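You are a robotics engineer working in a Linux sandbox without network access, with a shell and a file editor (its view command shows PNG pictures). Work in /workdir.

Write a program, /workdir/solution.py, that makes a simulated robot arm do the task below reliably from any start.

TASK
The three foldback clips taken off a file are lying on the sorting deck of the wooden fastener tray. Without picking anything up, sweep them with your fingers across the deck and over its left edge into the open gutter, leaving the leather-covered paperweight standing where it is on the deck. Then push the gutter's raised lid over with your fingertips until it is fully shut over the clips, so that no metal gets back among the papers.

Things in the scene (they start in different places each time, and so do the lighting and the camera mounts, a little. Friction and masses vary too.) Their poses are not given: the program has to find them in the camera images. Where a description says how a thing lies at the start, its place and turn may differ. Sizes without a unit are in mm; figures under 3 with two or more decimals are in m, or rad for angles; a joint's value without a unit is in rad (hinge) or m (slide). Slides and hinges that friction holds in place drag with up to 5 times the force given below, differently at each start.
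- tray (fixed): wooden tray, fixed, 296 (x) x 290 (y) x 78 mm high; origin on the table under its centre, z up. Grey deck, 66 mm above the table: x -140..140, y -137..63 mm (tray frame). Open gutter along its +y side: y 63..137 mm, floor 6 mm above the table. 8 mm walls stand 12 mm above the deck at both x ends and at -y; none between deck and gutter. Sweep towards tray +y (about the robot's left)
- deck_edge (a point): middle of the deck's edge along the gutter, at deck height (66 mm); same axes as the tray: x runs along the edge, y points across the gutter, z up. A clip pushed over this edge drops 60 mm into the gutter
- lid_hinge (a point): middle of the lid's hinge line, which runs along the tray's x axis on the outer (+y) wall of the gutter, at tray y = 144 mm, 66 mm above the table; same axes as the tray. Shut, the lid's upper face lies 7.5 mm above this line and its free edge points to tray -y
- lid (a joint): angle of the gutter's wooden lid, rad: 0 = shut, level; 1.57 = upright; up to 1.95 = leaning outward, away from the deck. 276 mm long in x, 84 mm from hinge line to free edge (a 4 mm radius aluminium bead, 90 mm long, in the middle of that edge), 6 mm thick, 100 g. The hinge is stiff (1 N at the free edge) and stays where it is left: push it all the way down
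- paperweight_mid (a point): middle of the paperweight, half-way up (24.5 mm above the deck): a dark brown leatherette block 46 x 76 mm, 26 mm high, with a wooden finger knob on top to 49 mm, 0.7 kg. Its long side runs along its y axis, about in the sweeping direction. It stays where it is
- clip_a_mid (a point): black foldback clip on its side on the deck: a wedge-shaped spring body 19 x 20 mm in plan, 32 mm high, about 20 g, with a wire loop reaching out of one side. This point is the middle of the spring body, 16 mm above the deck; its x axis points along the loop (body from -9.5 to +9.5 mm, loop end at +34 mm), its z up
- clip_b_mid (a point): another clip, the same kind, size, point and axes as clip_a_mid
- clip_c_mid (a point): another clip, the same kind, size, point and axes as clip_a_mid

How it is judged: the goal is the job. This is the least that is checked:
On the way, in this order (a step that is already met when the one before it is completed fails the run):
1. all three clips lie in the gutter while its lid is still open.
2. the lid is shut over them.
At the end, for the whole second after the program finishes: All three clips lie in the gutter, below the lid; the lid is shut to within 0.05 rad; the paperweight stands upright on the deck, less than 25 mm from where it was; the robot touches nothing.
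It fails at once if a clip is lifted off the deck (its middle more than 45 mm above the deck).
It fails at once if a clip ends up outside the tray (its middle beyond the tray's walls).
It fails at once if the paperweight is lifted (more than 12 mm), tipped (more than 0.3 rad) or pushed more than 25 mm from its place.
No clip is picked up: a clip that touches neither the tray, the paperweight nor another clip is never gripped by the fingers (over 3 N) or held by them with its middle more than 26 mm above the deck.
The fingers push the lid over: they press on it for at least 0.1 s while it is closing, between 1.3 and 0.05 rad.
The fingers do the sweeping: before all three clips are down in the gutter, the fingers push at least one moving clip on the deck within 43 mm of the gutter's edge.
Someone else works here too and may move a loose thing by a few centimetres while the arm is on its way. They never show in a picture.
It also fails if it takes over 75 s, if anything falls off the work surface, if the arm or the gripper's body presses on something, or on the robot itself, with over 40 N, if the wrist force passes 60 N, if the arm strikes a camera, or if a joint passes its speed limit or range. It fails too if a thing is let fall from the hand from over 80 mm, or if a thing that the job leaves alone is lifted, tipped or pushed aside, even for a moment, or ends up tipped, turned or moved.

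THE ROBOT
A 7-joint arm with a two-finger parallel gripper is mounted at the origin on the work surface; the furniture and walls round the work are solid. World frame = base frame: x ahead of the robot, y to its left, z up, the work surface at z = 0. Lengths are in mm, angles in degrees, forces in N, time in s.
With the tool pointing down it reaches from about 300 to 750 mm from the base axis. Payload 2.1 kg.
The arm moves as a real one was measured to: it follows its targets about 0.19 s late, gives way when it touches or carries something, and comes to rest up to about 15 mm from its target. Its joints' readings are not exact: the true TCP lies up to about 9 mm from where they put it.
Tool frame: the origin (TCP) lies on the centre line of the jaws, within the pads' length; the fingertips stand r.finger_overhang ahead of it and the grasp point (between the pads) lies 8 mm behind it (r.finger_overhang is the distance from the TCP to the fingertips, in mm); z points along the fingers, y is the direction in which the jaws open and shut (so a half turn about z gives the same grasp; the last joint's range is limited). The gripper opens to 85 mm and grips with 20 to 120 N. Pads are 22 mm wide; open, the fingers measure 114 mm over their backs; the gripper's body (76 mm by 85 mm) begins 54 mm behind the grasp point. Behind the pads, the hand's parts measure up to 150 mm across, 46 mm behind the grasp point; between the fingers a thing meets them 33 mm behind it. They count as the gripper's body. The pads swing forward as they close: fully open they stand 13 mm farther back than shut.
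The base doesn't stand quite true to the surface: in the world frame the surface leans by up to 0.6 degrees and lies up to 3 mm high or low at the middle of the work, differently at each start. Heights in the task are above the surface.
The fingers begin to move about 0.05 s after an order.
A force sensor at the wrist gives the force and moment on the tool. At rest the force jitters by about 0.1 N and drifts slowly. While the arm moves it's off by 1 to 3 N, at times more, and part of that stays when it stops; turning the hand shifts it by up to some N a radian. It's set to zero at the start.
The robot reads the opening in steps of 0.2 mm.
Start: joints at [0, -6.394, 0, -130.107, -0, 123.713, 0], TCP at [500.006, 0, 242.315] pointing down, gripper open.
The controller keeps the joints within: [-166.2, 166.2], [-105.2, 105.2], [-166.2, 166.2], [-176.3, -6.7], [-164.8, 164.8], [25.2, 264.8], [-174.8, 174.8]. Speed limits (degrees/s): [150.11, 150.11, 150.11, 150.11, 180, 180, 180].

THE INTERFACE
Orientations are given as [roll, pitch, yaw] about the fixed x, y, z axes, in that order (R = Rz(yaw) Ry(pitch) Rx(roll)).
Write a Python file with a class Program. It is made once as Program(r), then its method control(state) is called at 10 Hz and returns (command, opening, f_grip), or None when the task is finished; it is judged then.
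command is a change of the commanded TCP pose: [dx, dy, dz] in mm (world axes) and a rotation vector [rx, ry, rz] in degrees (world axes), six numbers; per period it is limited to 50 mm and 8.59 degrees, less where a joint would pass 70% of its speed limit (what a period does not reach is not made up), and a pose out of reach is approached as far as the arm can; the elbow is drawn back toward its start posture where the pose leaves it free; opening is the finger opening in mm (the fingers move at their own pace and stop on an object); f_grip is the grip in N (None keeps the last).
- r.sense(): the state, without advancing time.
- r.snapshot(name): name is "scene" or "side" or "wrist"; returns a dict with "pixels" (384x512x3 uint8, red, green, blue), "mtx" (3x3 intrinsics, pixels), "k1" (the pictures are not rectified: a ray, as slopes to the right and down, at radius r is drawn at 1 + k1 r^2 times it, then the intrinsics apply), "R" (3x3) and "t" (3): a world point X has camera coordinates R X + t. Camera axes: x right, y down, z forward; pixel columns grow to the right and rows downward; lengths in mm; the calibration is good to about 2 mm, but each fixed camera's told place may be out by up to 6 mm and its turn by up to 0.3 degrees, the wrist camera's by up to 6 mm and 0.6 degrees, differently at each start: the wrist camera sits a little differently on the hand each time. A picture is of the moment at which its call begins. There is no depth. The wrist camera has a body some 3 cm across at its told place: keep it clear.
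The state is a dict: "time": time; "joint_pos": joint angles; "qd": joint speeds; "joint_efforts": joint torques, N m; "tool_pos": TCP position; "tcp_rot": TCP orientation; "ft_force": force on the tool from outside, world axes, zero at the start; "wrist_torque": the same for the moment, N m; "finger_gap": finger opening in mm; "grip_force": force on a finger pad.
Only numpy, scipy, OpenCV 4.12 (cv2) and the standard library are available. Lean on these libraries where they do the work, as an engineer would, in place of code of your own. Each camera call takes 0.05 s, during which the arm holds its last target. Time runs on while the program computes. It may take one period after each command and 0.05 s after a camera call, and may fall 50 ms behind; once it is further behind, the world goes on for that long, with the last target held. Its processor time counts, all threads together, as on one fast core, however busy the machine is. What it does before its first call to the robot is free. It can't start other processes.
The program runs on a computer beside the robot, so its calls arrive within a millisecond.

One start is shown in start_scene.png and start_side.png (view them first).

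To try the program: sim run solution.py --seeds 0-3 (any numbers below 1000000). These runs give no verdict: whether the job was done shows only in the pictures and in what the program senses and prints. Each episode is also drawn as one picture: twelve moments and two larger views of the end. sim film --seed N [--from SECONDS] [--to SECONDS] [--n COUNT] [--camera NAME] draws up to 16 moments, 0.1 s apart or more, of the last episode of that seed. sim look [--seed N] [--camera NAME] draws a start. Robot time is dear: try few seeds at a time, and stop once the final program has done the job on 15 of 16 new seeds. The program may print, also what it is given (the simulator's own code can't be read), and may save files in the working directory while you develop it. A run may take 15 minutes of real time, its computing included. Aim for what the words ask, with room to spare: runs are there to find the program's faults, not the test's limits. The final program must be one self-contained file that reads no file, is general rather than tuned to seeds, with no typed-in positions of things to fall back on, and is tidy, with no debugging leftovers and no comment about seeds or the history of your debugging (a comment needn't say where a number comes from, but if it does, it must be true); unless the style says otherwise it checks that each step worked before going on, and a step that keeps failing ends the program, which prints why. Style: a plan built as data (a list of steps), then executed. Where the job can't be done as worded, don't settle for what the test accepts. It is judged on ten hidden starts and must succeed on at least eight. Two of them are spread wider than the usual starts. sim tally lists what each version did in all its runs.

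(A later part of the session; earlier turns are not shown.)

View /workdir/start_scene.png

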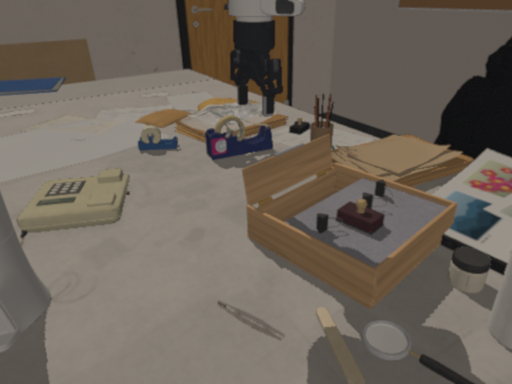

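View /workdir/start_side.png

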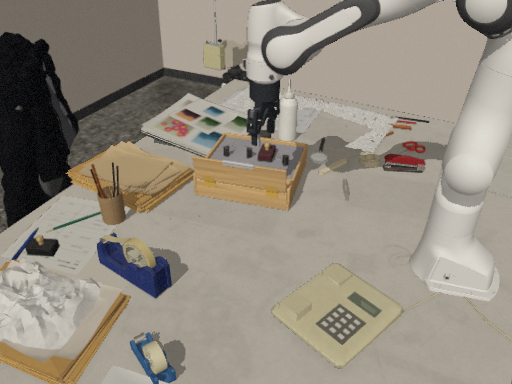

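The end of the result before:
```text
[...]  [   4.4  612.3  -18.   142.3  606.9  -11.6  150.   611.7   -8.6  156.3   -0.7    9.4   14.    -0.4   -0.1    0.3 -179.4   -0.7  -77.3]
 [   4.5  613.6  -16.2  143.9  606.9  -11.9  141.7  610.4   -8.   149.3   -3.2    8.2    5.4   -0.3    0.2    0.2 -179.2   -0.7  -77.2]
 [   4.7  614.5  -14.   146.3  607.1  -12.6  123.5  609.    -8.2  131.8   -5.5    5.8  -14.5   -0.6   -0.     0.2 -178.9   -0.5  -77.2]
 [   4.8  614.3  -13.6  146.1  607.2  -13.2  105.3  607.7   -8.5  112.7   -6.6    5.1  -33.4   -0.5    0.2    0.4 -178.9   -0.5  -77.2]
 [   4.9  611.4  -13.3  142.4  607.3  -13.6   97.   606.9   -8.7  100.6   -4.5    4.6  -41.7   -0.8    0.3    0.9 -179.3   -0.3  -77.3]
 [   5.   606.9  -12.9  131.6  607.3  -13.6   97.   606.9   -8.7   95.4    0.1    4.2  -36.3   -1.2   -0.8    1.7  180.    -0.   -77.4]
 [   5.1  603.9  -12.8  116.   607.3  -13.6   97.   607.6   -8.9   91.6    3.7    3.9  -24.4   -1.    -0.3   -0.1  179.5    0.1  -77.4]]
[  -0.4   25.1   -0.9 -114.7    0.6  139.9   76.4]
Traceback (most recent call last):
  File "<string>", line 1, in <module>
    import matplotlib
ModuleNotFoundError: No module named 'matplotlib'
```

```bash
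cd /workdir; cat > dev/t3.py <<'E'
import pickle,glob,cv2,numpy as np
rows=[]
for f in sorted(glob.glob('dev/c_*.pkl')):
    S,L=pickle.load(open(f,'rb'))
    im=S[2][0]['wrist']['pixels'][90:220,135:405].astype(np.float32)
    b=cv2.GaussianBlur(im,(0,0),0.8)
    w=np.log((b[...,0]+2)/(b[...,2]+2)); w-=np.median(w)
    g=np.log((b[...,0]+2)/(b[...,1]+2)); g-=np.median(g)
    l=im.mean(-1); l/=np.percentile(l,85)
    G=lambda a:cv2.cvtColor(np.clip(a,0,255).astype(np.uint8),cv2.COLOR_GRAY2BGR)
    rows.append(np.hstack([im[...,::-1].astype(np.uint8),G(w*500+60),G(g*500+60),G(l*400)]))
cv2.imwrite('dev/a.png',cv2.resize(np.vstack(rows),None,fx=1.5,fy=1.5))
E
python3 dev/t3.py
```

View /workdir/dev/a.png

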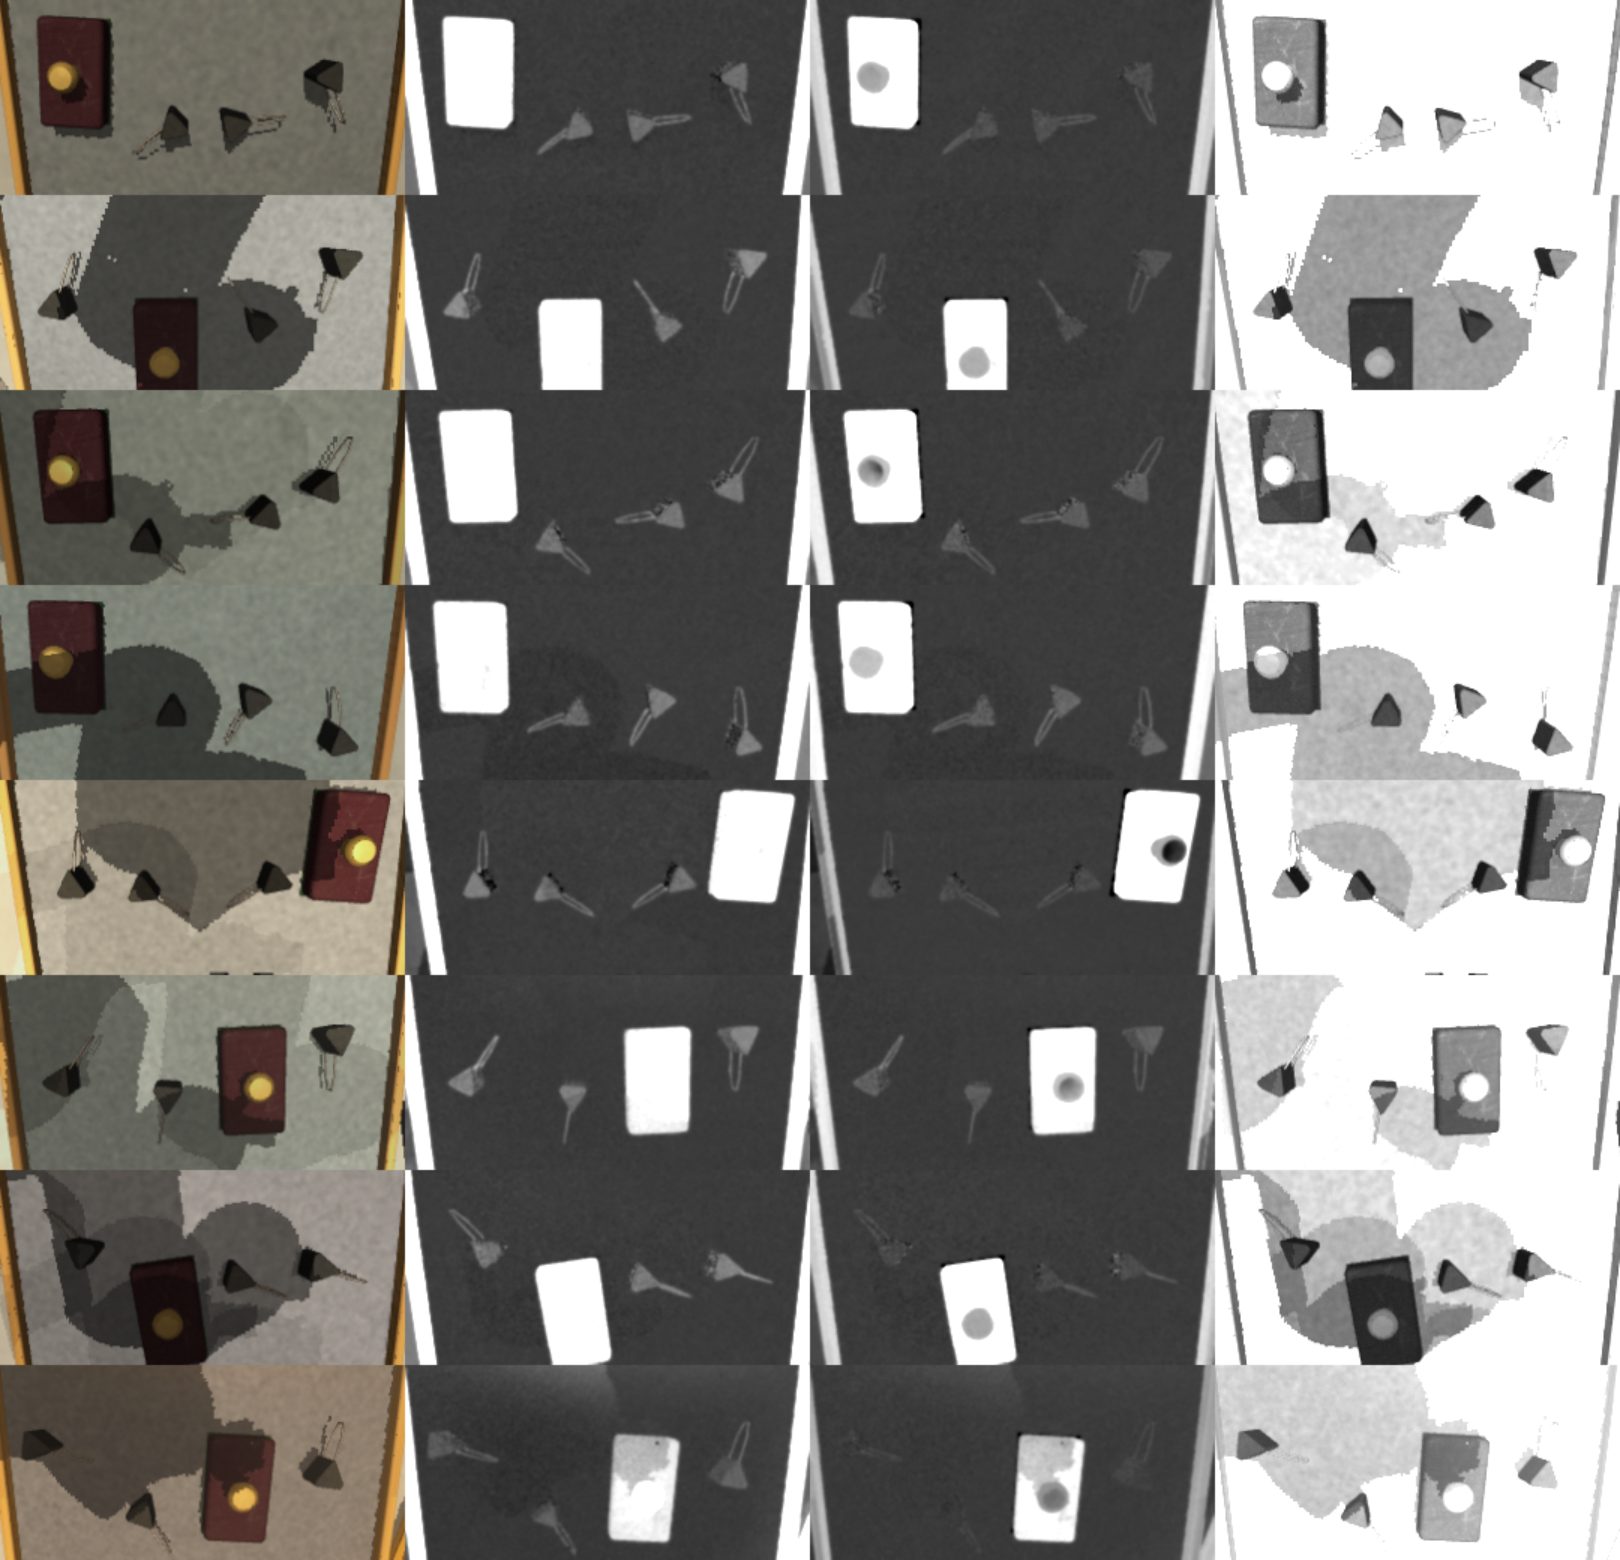

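```bash
cd /workdir; cat > dev/vis.py <<'E'
import itertools
import cv2
import numpy as np
from scipy.optimize import least_squares
from scipy.spatial.transform import Rotation

DECK_Z, RIM_Z = 66.0, 78.0
DECK_X, DECK_BACK, DECK_EDGE, WALL = 140.0, -137.0, 63.0, 8.0
def pose(position=(0,0,0), rotvec=(0,0,0)):
    T=np.eye(4); T[:3,:3]=Rotation.from_rotvec(rotvec).as_matrix(); T[:3,3]=position; return T
def apply(T,X): return np.asarray(X,float)@T[:3,:3].T+T[:3,3]
def tool_pose(st): return pose(st['tool_pos'],Rotation.from_euler('xyz',st['tcp_rot'],degrees=True).as_rotvec())
inv=np.linalg.inv
class View:
    def __init__(s,d,st):
        s.rgb=d['pixels'].astype(np.float32); s.K=np.array(d['mtx']); s.k1=d['k1']
        s.told=np.eye(4); s.told[:3,:3]=d['R']; s.told[:3,3]=d['t']
        s.tool=tool_pose(st); s.gap=st['finger_gap']
        s.warm=np.log((s.rgb[...,0]+3)/(s.rgb[...,2]+3))
    def pixel(s,c):
        n=c[...,:2]/np.maximum(c[...,2:],1)
        r2=np.minimum((n**2).sum(-1,keepdims=True),2.0)
        return n*(1+s.k1*r2)*s.K[[0,1],[0,1]]+s.K[:2,2]
    def hand(s,mount):
        m=np.zeros(s.warm.shape,np.uint8); h=s.gap/2
        for sg in(-1,1):
            for box in (((-13,13),(h-3,h+17),(-40,14)),((-20,20),(0,h+32),(-70,-27)),((-24,24),(0,78),(-100,-55))):
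                P=np.array(list(itertools.product(*box)))*[1,sg,1]
                cv2.fillConvexPoly(m,cv2.convexHull(s.pixel(apply(mount@s.told@s.tool,P)).astype(np.int32)),1)
        return m
def sample(img,uv,fill=np.nan):
    uv=uv.astype(np.float32)
    return cv2.remap(img,uv[...,0],uv[...,1],cv2.INTER_LINEAR,borderMode=cv2.BORDER_CONSTANT,borderValue=(fill,)*4)
def outline(eye):
    P=[];N=[]
    def add(a,b,n):
        P.append(np.linspace(a,b,30)); N.append(np.tile(n,(30,1)))
    add((-134,DECK_EDGE,DECK_Z),(134,DECK_EDGE,DECK_Z),(0,1,0))
    z=DECK_Z if eye[1]>DECK_BACK else RIM_Z
    add((-134,DECK_BACK,z),(134,DECK_BACK,z),(0,-1,0))
    z=RIM_Z if eye[1]>DECK_BACK-WALL else 0
    add((-140,DECK_BACK-WALL,z),(140,DECK_BACK-WALL,z),(0,1,0))
    for s in(-1,1):
        z=DECK_Z if s*eye[0]<DECK_X else RIM_Z
        add((s*DECK_X,-130,z),(s*DECK_X,56,z),(s,0,0))
        z=RIM_Z if s*eye[0]<DECK_X+WALL else 0
        add((s*(DECK_X+WALL),-138,z),(s*(DECK_X+WALL),130,z),(-s,0,0))
    return np.vstack(P),np.vstack(N).astype(float)
def fit(views,tray0):
    def unpack(p): return tray0@pose(p[:3],p[3:6]), pose(p[6:9],p[9:])
    sig=np.array([50,50,6,.012,.012,.2,3,3,3,.006,.006,.006]); p=np.zeros(12)
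    imgs=[np.where(v.hand(np.eye(4))>0,np.nan,cv2.GaussianBlur(v.warm,(0,0),.7)).astype(np.float32) for v in views]
    for reach in(20,8,4):
        tray,mount=unpack(p); M=[]
        for v,img in zip(views,imgs):
            C=mount@v.told@tray; P,N=outline(inv(C)[:3,3])
            a=v.pixel(apply(C,P)); d=v.pixel(apply(C,P+np.cross(N,[0,0,1])))-a
            n=np.c_[-d[:,1],d[:,0]]; n/=np.linalg.norm(n,axis=1,keepdims=True)
            n*=np.sign(((v.pixel(apply(C,P+N))-a)*n).sum(1,keepdims=True))
            o=np.arange(-reach,reach+.1,.25)
            pr=sample(img,a[:,None]+o[:,None]*n[:,None])
            g=np.nan_to_num(pr[:,8:]-pr[:,:-8]); k=g.argmax(1); ok=(g.max(1)>.15)&np.isfinite(pr[:,len(o)//2])
            M.append((v,P[ok],(a+o[k+4,None]*n)[ok],n[ok]))
        def res(p):
            tray,mount=unpack(p)
            return np.concatenate([((v.pixel(apply(mount@v.told@tray,P))-q)*n).sum(1) for v,P,q,n in M])
        def tot(p):
            r=res(p); c=reach/4
            return np.r_[np.sign(r)*c*np.sqrt(np.log1p((r/c)**2))*.5,p/sig]
        p=least_squares(tot,p,x_scale=sig,max_nfev=15).x
    r=res(p)
    return *unpack(p),p,(abs(r)<1.5).sum(),len(r),np.median(abs(r))
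E
cat > dev/t4.py <<'E'
import sys; sys.path.insert(0,'dev')
from vis import *; import pickle,glob,time
np.set_printoptions(suppress=True,precision=2,linewidth=200)
A=[]
for f in sorted(glob.glob('dev/c_*.pkl')):
    S,L=pickle.load(open(f,'rb')); x,y,a=S[1]
    V=[View(S[i][0]['wrist'],S[i][1]) for i in (0,2,3)]
    for vs in (V,V[:2]):
        t=time.time(); tray,mount,p,*q=fit(vs,pose((x,y,0),(0,0,a))); p=p.copy(); p[[3,4,5,9,10,11]]*=57.3
        print(f,p,q,round(time.time()-t,2))
    v=V[2]; z=8; x0,y0=250,215
    im=cv2.resize(np.clip(v.rgb[y0:y0+50,x0:x0+80,::-1]*1.5,0,255).astype(np.uint8),None,fx=z*.8,fy=z*.8,interpolation=cv2.INTER_CUBIC)
    for M,c in((np.eye(4),(0,0,255)),(mount,(0,255,0))):
        for u in v.pixel(apply(M@v.told@v.tool,[[-11,s*v.gap/2,11] for s in(-1,1)])):
            cv2.circle(im,tuple(((u-[x0,y0]+.5)*z*.8).astype(int)),3,c,-1)
    A.append(im)
print(inv(v.told@v.tool),v.gap)
h=v.rgb[...,::-1].astype(np.uint8).copy(); h[v.hand(mount)>0,2]=120; A.append(cv2.resize(h,im.shape[1::-1]))
cv2.imwrite('dev/a.png',np.vstack([np.hstack(A[i:i+3]) for i in (0,3,6)]))
E
python3 dev/t4.py
```

View /workdir/dev/a.png

```text
dev/c_484_16.pkl [-4.53 -2.39 -2.93  0.21  0.3  -1.25 -2.57  1.67  0.86 -0.48  0.63 -0.41] [np.int64(406), 418, np.float64(0.45142076009291215)] 0.08
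dev/c_484_16.pkl [-4.65 -3.07 -2.68 -0.06 -0.45 -0.56  0.67  3.37  1.68 -0.17  0.1   0.03] [np.int64(293), 293, np.float64(0.26148528166079404)] 0.03
dev/c_512_-184.pkl [ 0.64 -3.75 -3.18 -0.43 -0.2   1.09  0.2  -3.08 -1.25 -0.78 -0.32 -0.83] [np.int64(369), 390, np.float64(0.5314145155302434)] 0.06
dev/c_512_-184.pkl [ 1.08 -3.37 -1.96 -0.92 -0.9   1.86  0.6   1.42  0.93 -0.27 -0.52 -0.19] [np.int64(263), 263, np.float64(0.2565275319214979)] 0.03
dev/c_516_-88.pkl [-3.17 -3.27  2.51 -0.34  0.95 -0.48 -1.01 -2.26 -2.52 -0.66  0.16 -0.6 ] [np.int64(385), 409, np.float64(0.4390529028385944)] 0.07
dev/c_516_-88.pkl [-3.33 -3.29  3.71 -0.81  0.1   0.26  0.72  1.69 -0.47 -0.16 -0.15 -0.07] [np.int64(284), 284, np.float64(0.2585340065081603)] 0.03
dev/c_536_-164.pkl [ -3.37 -10.6    0.06  -0.19   0.01  -2.64  -3.23   0.37  -0.76  -0.6    0.18  -0.64] [np.int64(373), 401, np.float64(0.35515783576378857)] 0.07
dev/c_536_-164.pkl [-4.11 -8.37  1.25 -0.85 -0.39 -1.99  2.1   4.88  1.12 -0.27 -0.56 -0.28] [np.int64(281), 281, np.float64(0.2518514559960288)] 0.04
dev/c_544_-60.pkl [ 4.09 -3.75 -5.2   0.08  0.47  0.35 -1.27 -6.51 -0.99 -0.42  0.38 -0.38] [np.int64(400), 412, np.float64(0.35135476752937644)] 0.07
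dev/c_544_-60.pkl [ 3.92 -3.88 -4.51 -0.4  -0.3   0.88  0.77 -2.51  0.43  0.1   0.05  0.04] [np.int64(283), 283, np.float64(0.24959078658792633)] 0.03
dev/c_560_-108.pkl [ 0.29 -3.32 -3.85 -0.54  0.9  -1.12 -2.88 -4.04 -0.9  -0.72  0.27 -0.69] [np.int64(388), 412, np.float64(0.4145509193790426)] 0.07
dev/c_560_-108.pkl [ 0.43 -2.77 -3.06 -0.95 -0.11 -0.33 -0.37  0.73  1.01 -0.18 -0.2  -0.07] [np.int64(284), 284, np.float64(0.25288681280556236)] 0.03
dev/c_560_24.pkl [ 2.67 -1.71 -0.28  0.06  0.55 -0.71 -5.33 -1.83 -1.23 -0.6   0.66 -0.54] [np.int64(377), 394, np.float64(0.47208086314593806)] 0.07
dev/c_560_24.pkl [ 2.23 -2.02  0.66 -0.35 -0.53  0.06 -1.19  1.29  0.2  -0.16  0.01  0.02] [np.int64(268), 268, np.float64(0.27015840586190787)] 0.03
dev/c_584_96.pkl [ 3.47  0.9  -3.51 -0.33  0.52 -2.26 -6.71 -0.63 -0.9  -0.7   0.36 -0.54] [np.int64(350), 360, np.float64(0.41861103201386196)] 0.07
dev/c_584_96.pkl [ 2.15  0.78 -1.95 -0.65 -0.03 -1.51 -2.27  1.66  0.98 -0.3  -0.19  0.02] [np.int64(248), 248, np.float64(0.23432869607710188)] 0.03
[[   0.      0.96    0.28  -70.42]
 [  -1.     -0.      0.     21.37]
 [   0.     -0.28    0.96 -131.25]
 [   0.      0.      0.      1.  ]] 9.936
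```

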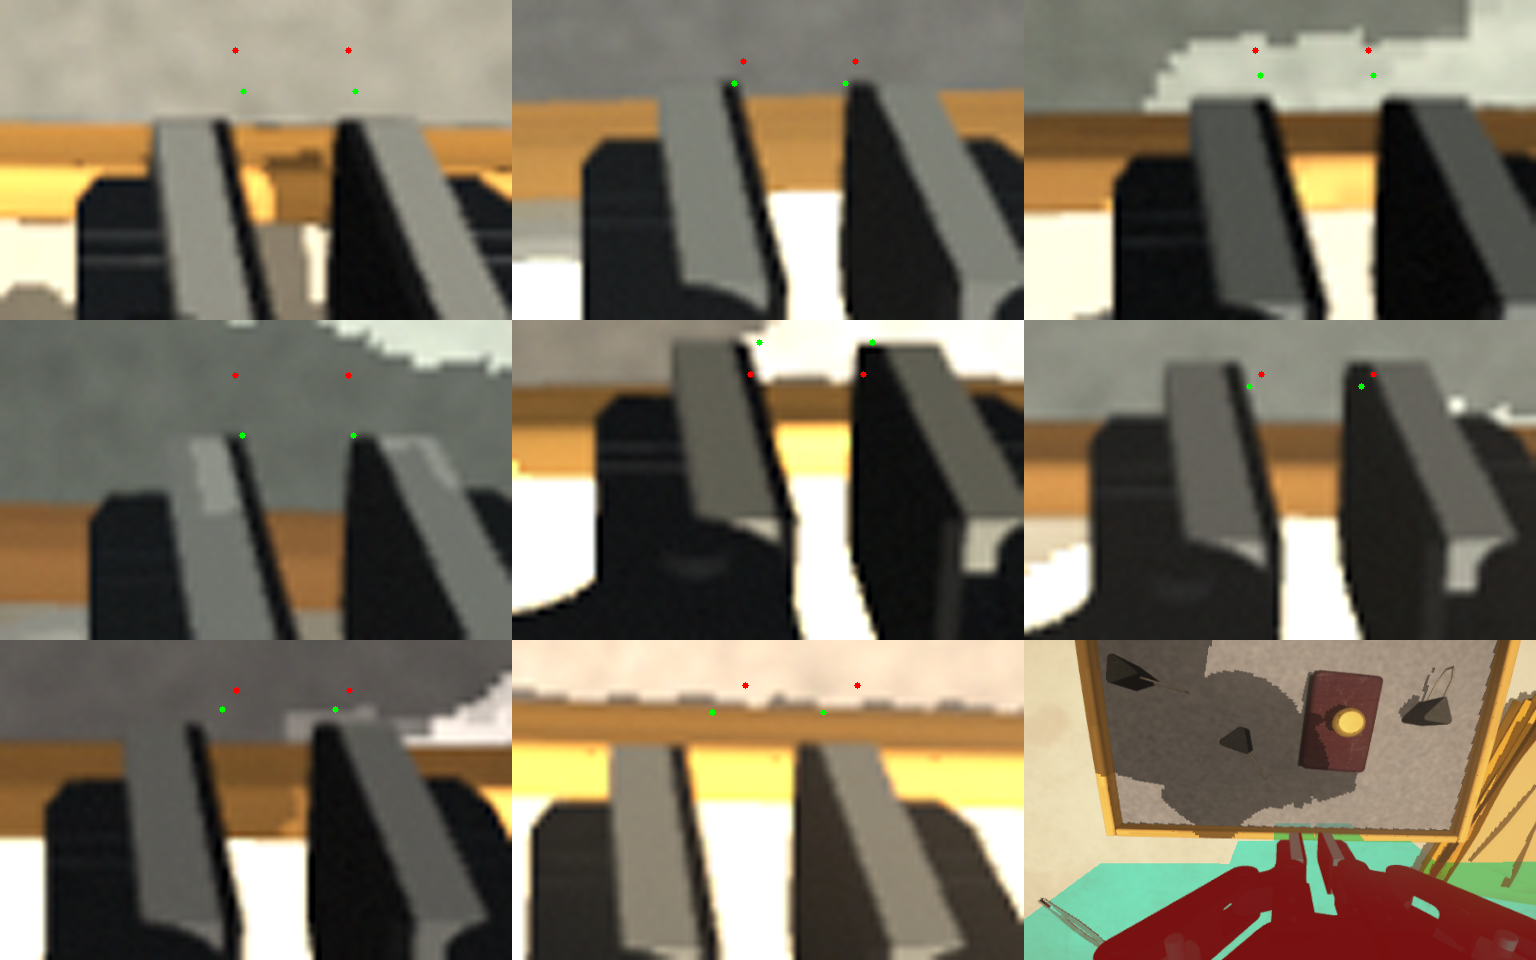

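```bash
cd /workdir; cat > dev/t5.py <<'E'
import sys; sys.path.insert(0,'dev')
from vis import *; import pickle,glob,time
np.set_printoptions(suppress=True,precision=2,linewidth=200)
tr=np.array([(283,120),(278,83),(302,98),(296,116),(292,24),(270,43),(258,84),(229,104)])/6.4-.5+[250,215]
for f,t in zip(sorted(glob.glob('dev/c_*.pkl')),tr):
    S,L=pickle.load(open(f,'rb')); x,y,a=S[1]
    V=[View(S[i][0]['wrist'],S[i][1]) for i in (0,2,3)]
    o=[]
    for vs in (None,V,V[:2],[V[0],V[2]]):
        M=np.eye(4) if vs is None else fit(vs,pose((x,y,0),(0,0,a)))[1]
        v=V[0]; o.append((v.pixel(apply(M@v.told@v.tool,[-11,0,11]))-t)*.56)
    print(np.ravel(o), [inv(v.told@v.tool)[:3,3] for v in V])
# arm model
def simul(P,u,x0,ts):
    w,z,d,lag,bias=P; x=x0;v=0;out=[];h=.005;t=0
    tu=np.r_[0,np.ravel(np.c_[ts,ts+.1])]; uu=np.r_[u[0],np.ravel(np.c_[np.r_[u[0],u[:-1]],u])]
    T=np.arange(0,ts[-1]+h,h); U=np.interp(T-lag,tu,uu)
    for ui in U:
        out.append(x); a=w*w*(ui+bias-x-d*np.tanh(v/2))-2*z*w*v; v+=h*a/(1+h*w*w*d/2/np.cosh(min(abs(v/2),20))**2); x+=h*v
    return np.interp(ts,T,out)
for f in sorted(glob.glob('dev/c_*.pkl'))[:4]:
    S,L=pickle.load(open(f,'rb')); L=np.array(L)[:45]; L[0,0]=.2
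    cmd=np.array([500.006,0,242.315])+np.cumsum(L[:,10:13],0)
    for k in range(3):
        r=least_squares(lambda P:simul(P,cmd[:,k],L[0,1+k],L[:,0])-L[:,1+k],[10,.8,5,.03,0],bounds=([3,.2,0,0,-8],[25,3,20,.2,8]),diff_step=1e-3,max_nfev=25)
        print(f,k,r.x,np.std(r.fun))
E
python3 dev/t5.py
```

```text
[-0.56 -5.86 -1.35 -3.19  0.11 -2.32 -1.24 -2.33] [array([ -71.47,   20.88, -132.63]), array([ -71.66,   20.2 , -132.63]), array([ -70.25,   21.05, -130.36])]
[-0.11 -2.63 -0.33 -3.73 -0.97 -0.74 -2.46 -1.14] [array([ -71.47,   20.89, -132.63]), array([ -71.69,   20.06, -132.1 ]), array([ -71.41,   21.19, -130.89])]
[-2.22 -3.93 -2.22 -4.32 -1.83 -1.83 -3.41 -2.25] [array([ -71.47,   20.89, -132.62]), array([ -70.97,   20.32, -132.62]), array([ -70.41,   21.13, -130.25])]
[-1.69 -5.51 -4.05 -3.66 -1.19 -0.3  -2.53 -0.93] [array([ -71.47,   20.89, -132.62]), array([ -71.78,   20.24, -132.58]), array([ -70.72,   21.39, -130.56])]
[-1.34  2.54 -1.29 -2.73 -0.53 -0.21 -1.81 -0.8 ] [array([ -71.47,   20.89, -132.63]), array([ -70.95,   20.15, -132.66]), array([ -70.51,   21.3 , -130.06])]
[ 0.59  0.88 -1.13 -1.3  -0.4   1.92 -2.01  1.49] [array([ -71.47,   20.89, -132.63]), array([ -71.7 ,   20.23, -132.61]), array([ -70.55,   21.31, -130.2 ])]
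[ 1.63 -2.71 -1.49 -2.93  0.47 -1.02 -1.39 -1.27] [array([ -71.47,   20.88, -132.63]), array([ -71.67,   20.17, -132.63]), array([ -70.32,   21.2 , -130.04])]
[ 4.17 -4.46 -1.13 -3.27  1.32 -2.15 -0.67 -1.82] [array([ -71.47,   20.89, -132.63]), array([ -71.8 ,   19.78, -132.87]), array([ -70.42,   21.37, -131.25])]
dev/c_484_16.pkl 0 [10.07  0.2   0.88  0.2  -0.77] 2.296995713217711
dev/c_484_16.pkl 1 [ 9.01  0.65  1.86  0.04 -1.54] 0.5491775392903523
dev/c_484_16.pkl 2 [ 8.75  0.61  3.09  0.06 -6.17] 1.051408292222487
dev/c_512_-184.pkl 0 [ 6.13  0.25  1.99  0.2  -2.37] 2.44783523689235
dev/c_512_-184.pkl 1 [10.67  0.75  2.64  0.05 -1.45] 1.1333207339307243
dev/c_512_-184.pkl 2 [ 8.31  0.55  2.42  0.06 -5.16] 1.3026979670391945
dev/c_516_-88.pkl 0 [ 4.73  0.72  1.01  0.   -3.94] 1.937249729874991
dev/c_516_-88.pkl 1 [10.53  0.51  2.45  0.07  2.73] 1.5861054665725485
dev/c_516_-88.pkl 2 [ 8.55  0.52  2.87  0.07 -5.03] 0.6396980006770706
dev/c_536_-164.pkl 0 [ 6.83  0.2   1.58  0.18 -2.48] 2.328738748369343
dev/c_536_-164.pkl 1 [11.84  0.72  2.05  0.07 -1.45] 1.089604159084573
dev/c_536_-164.pkl 2 [ 7.65  0.56  2.53  0.05 -5.24] 1.0047075757719672
```

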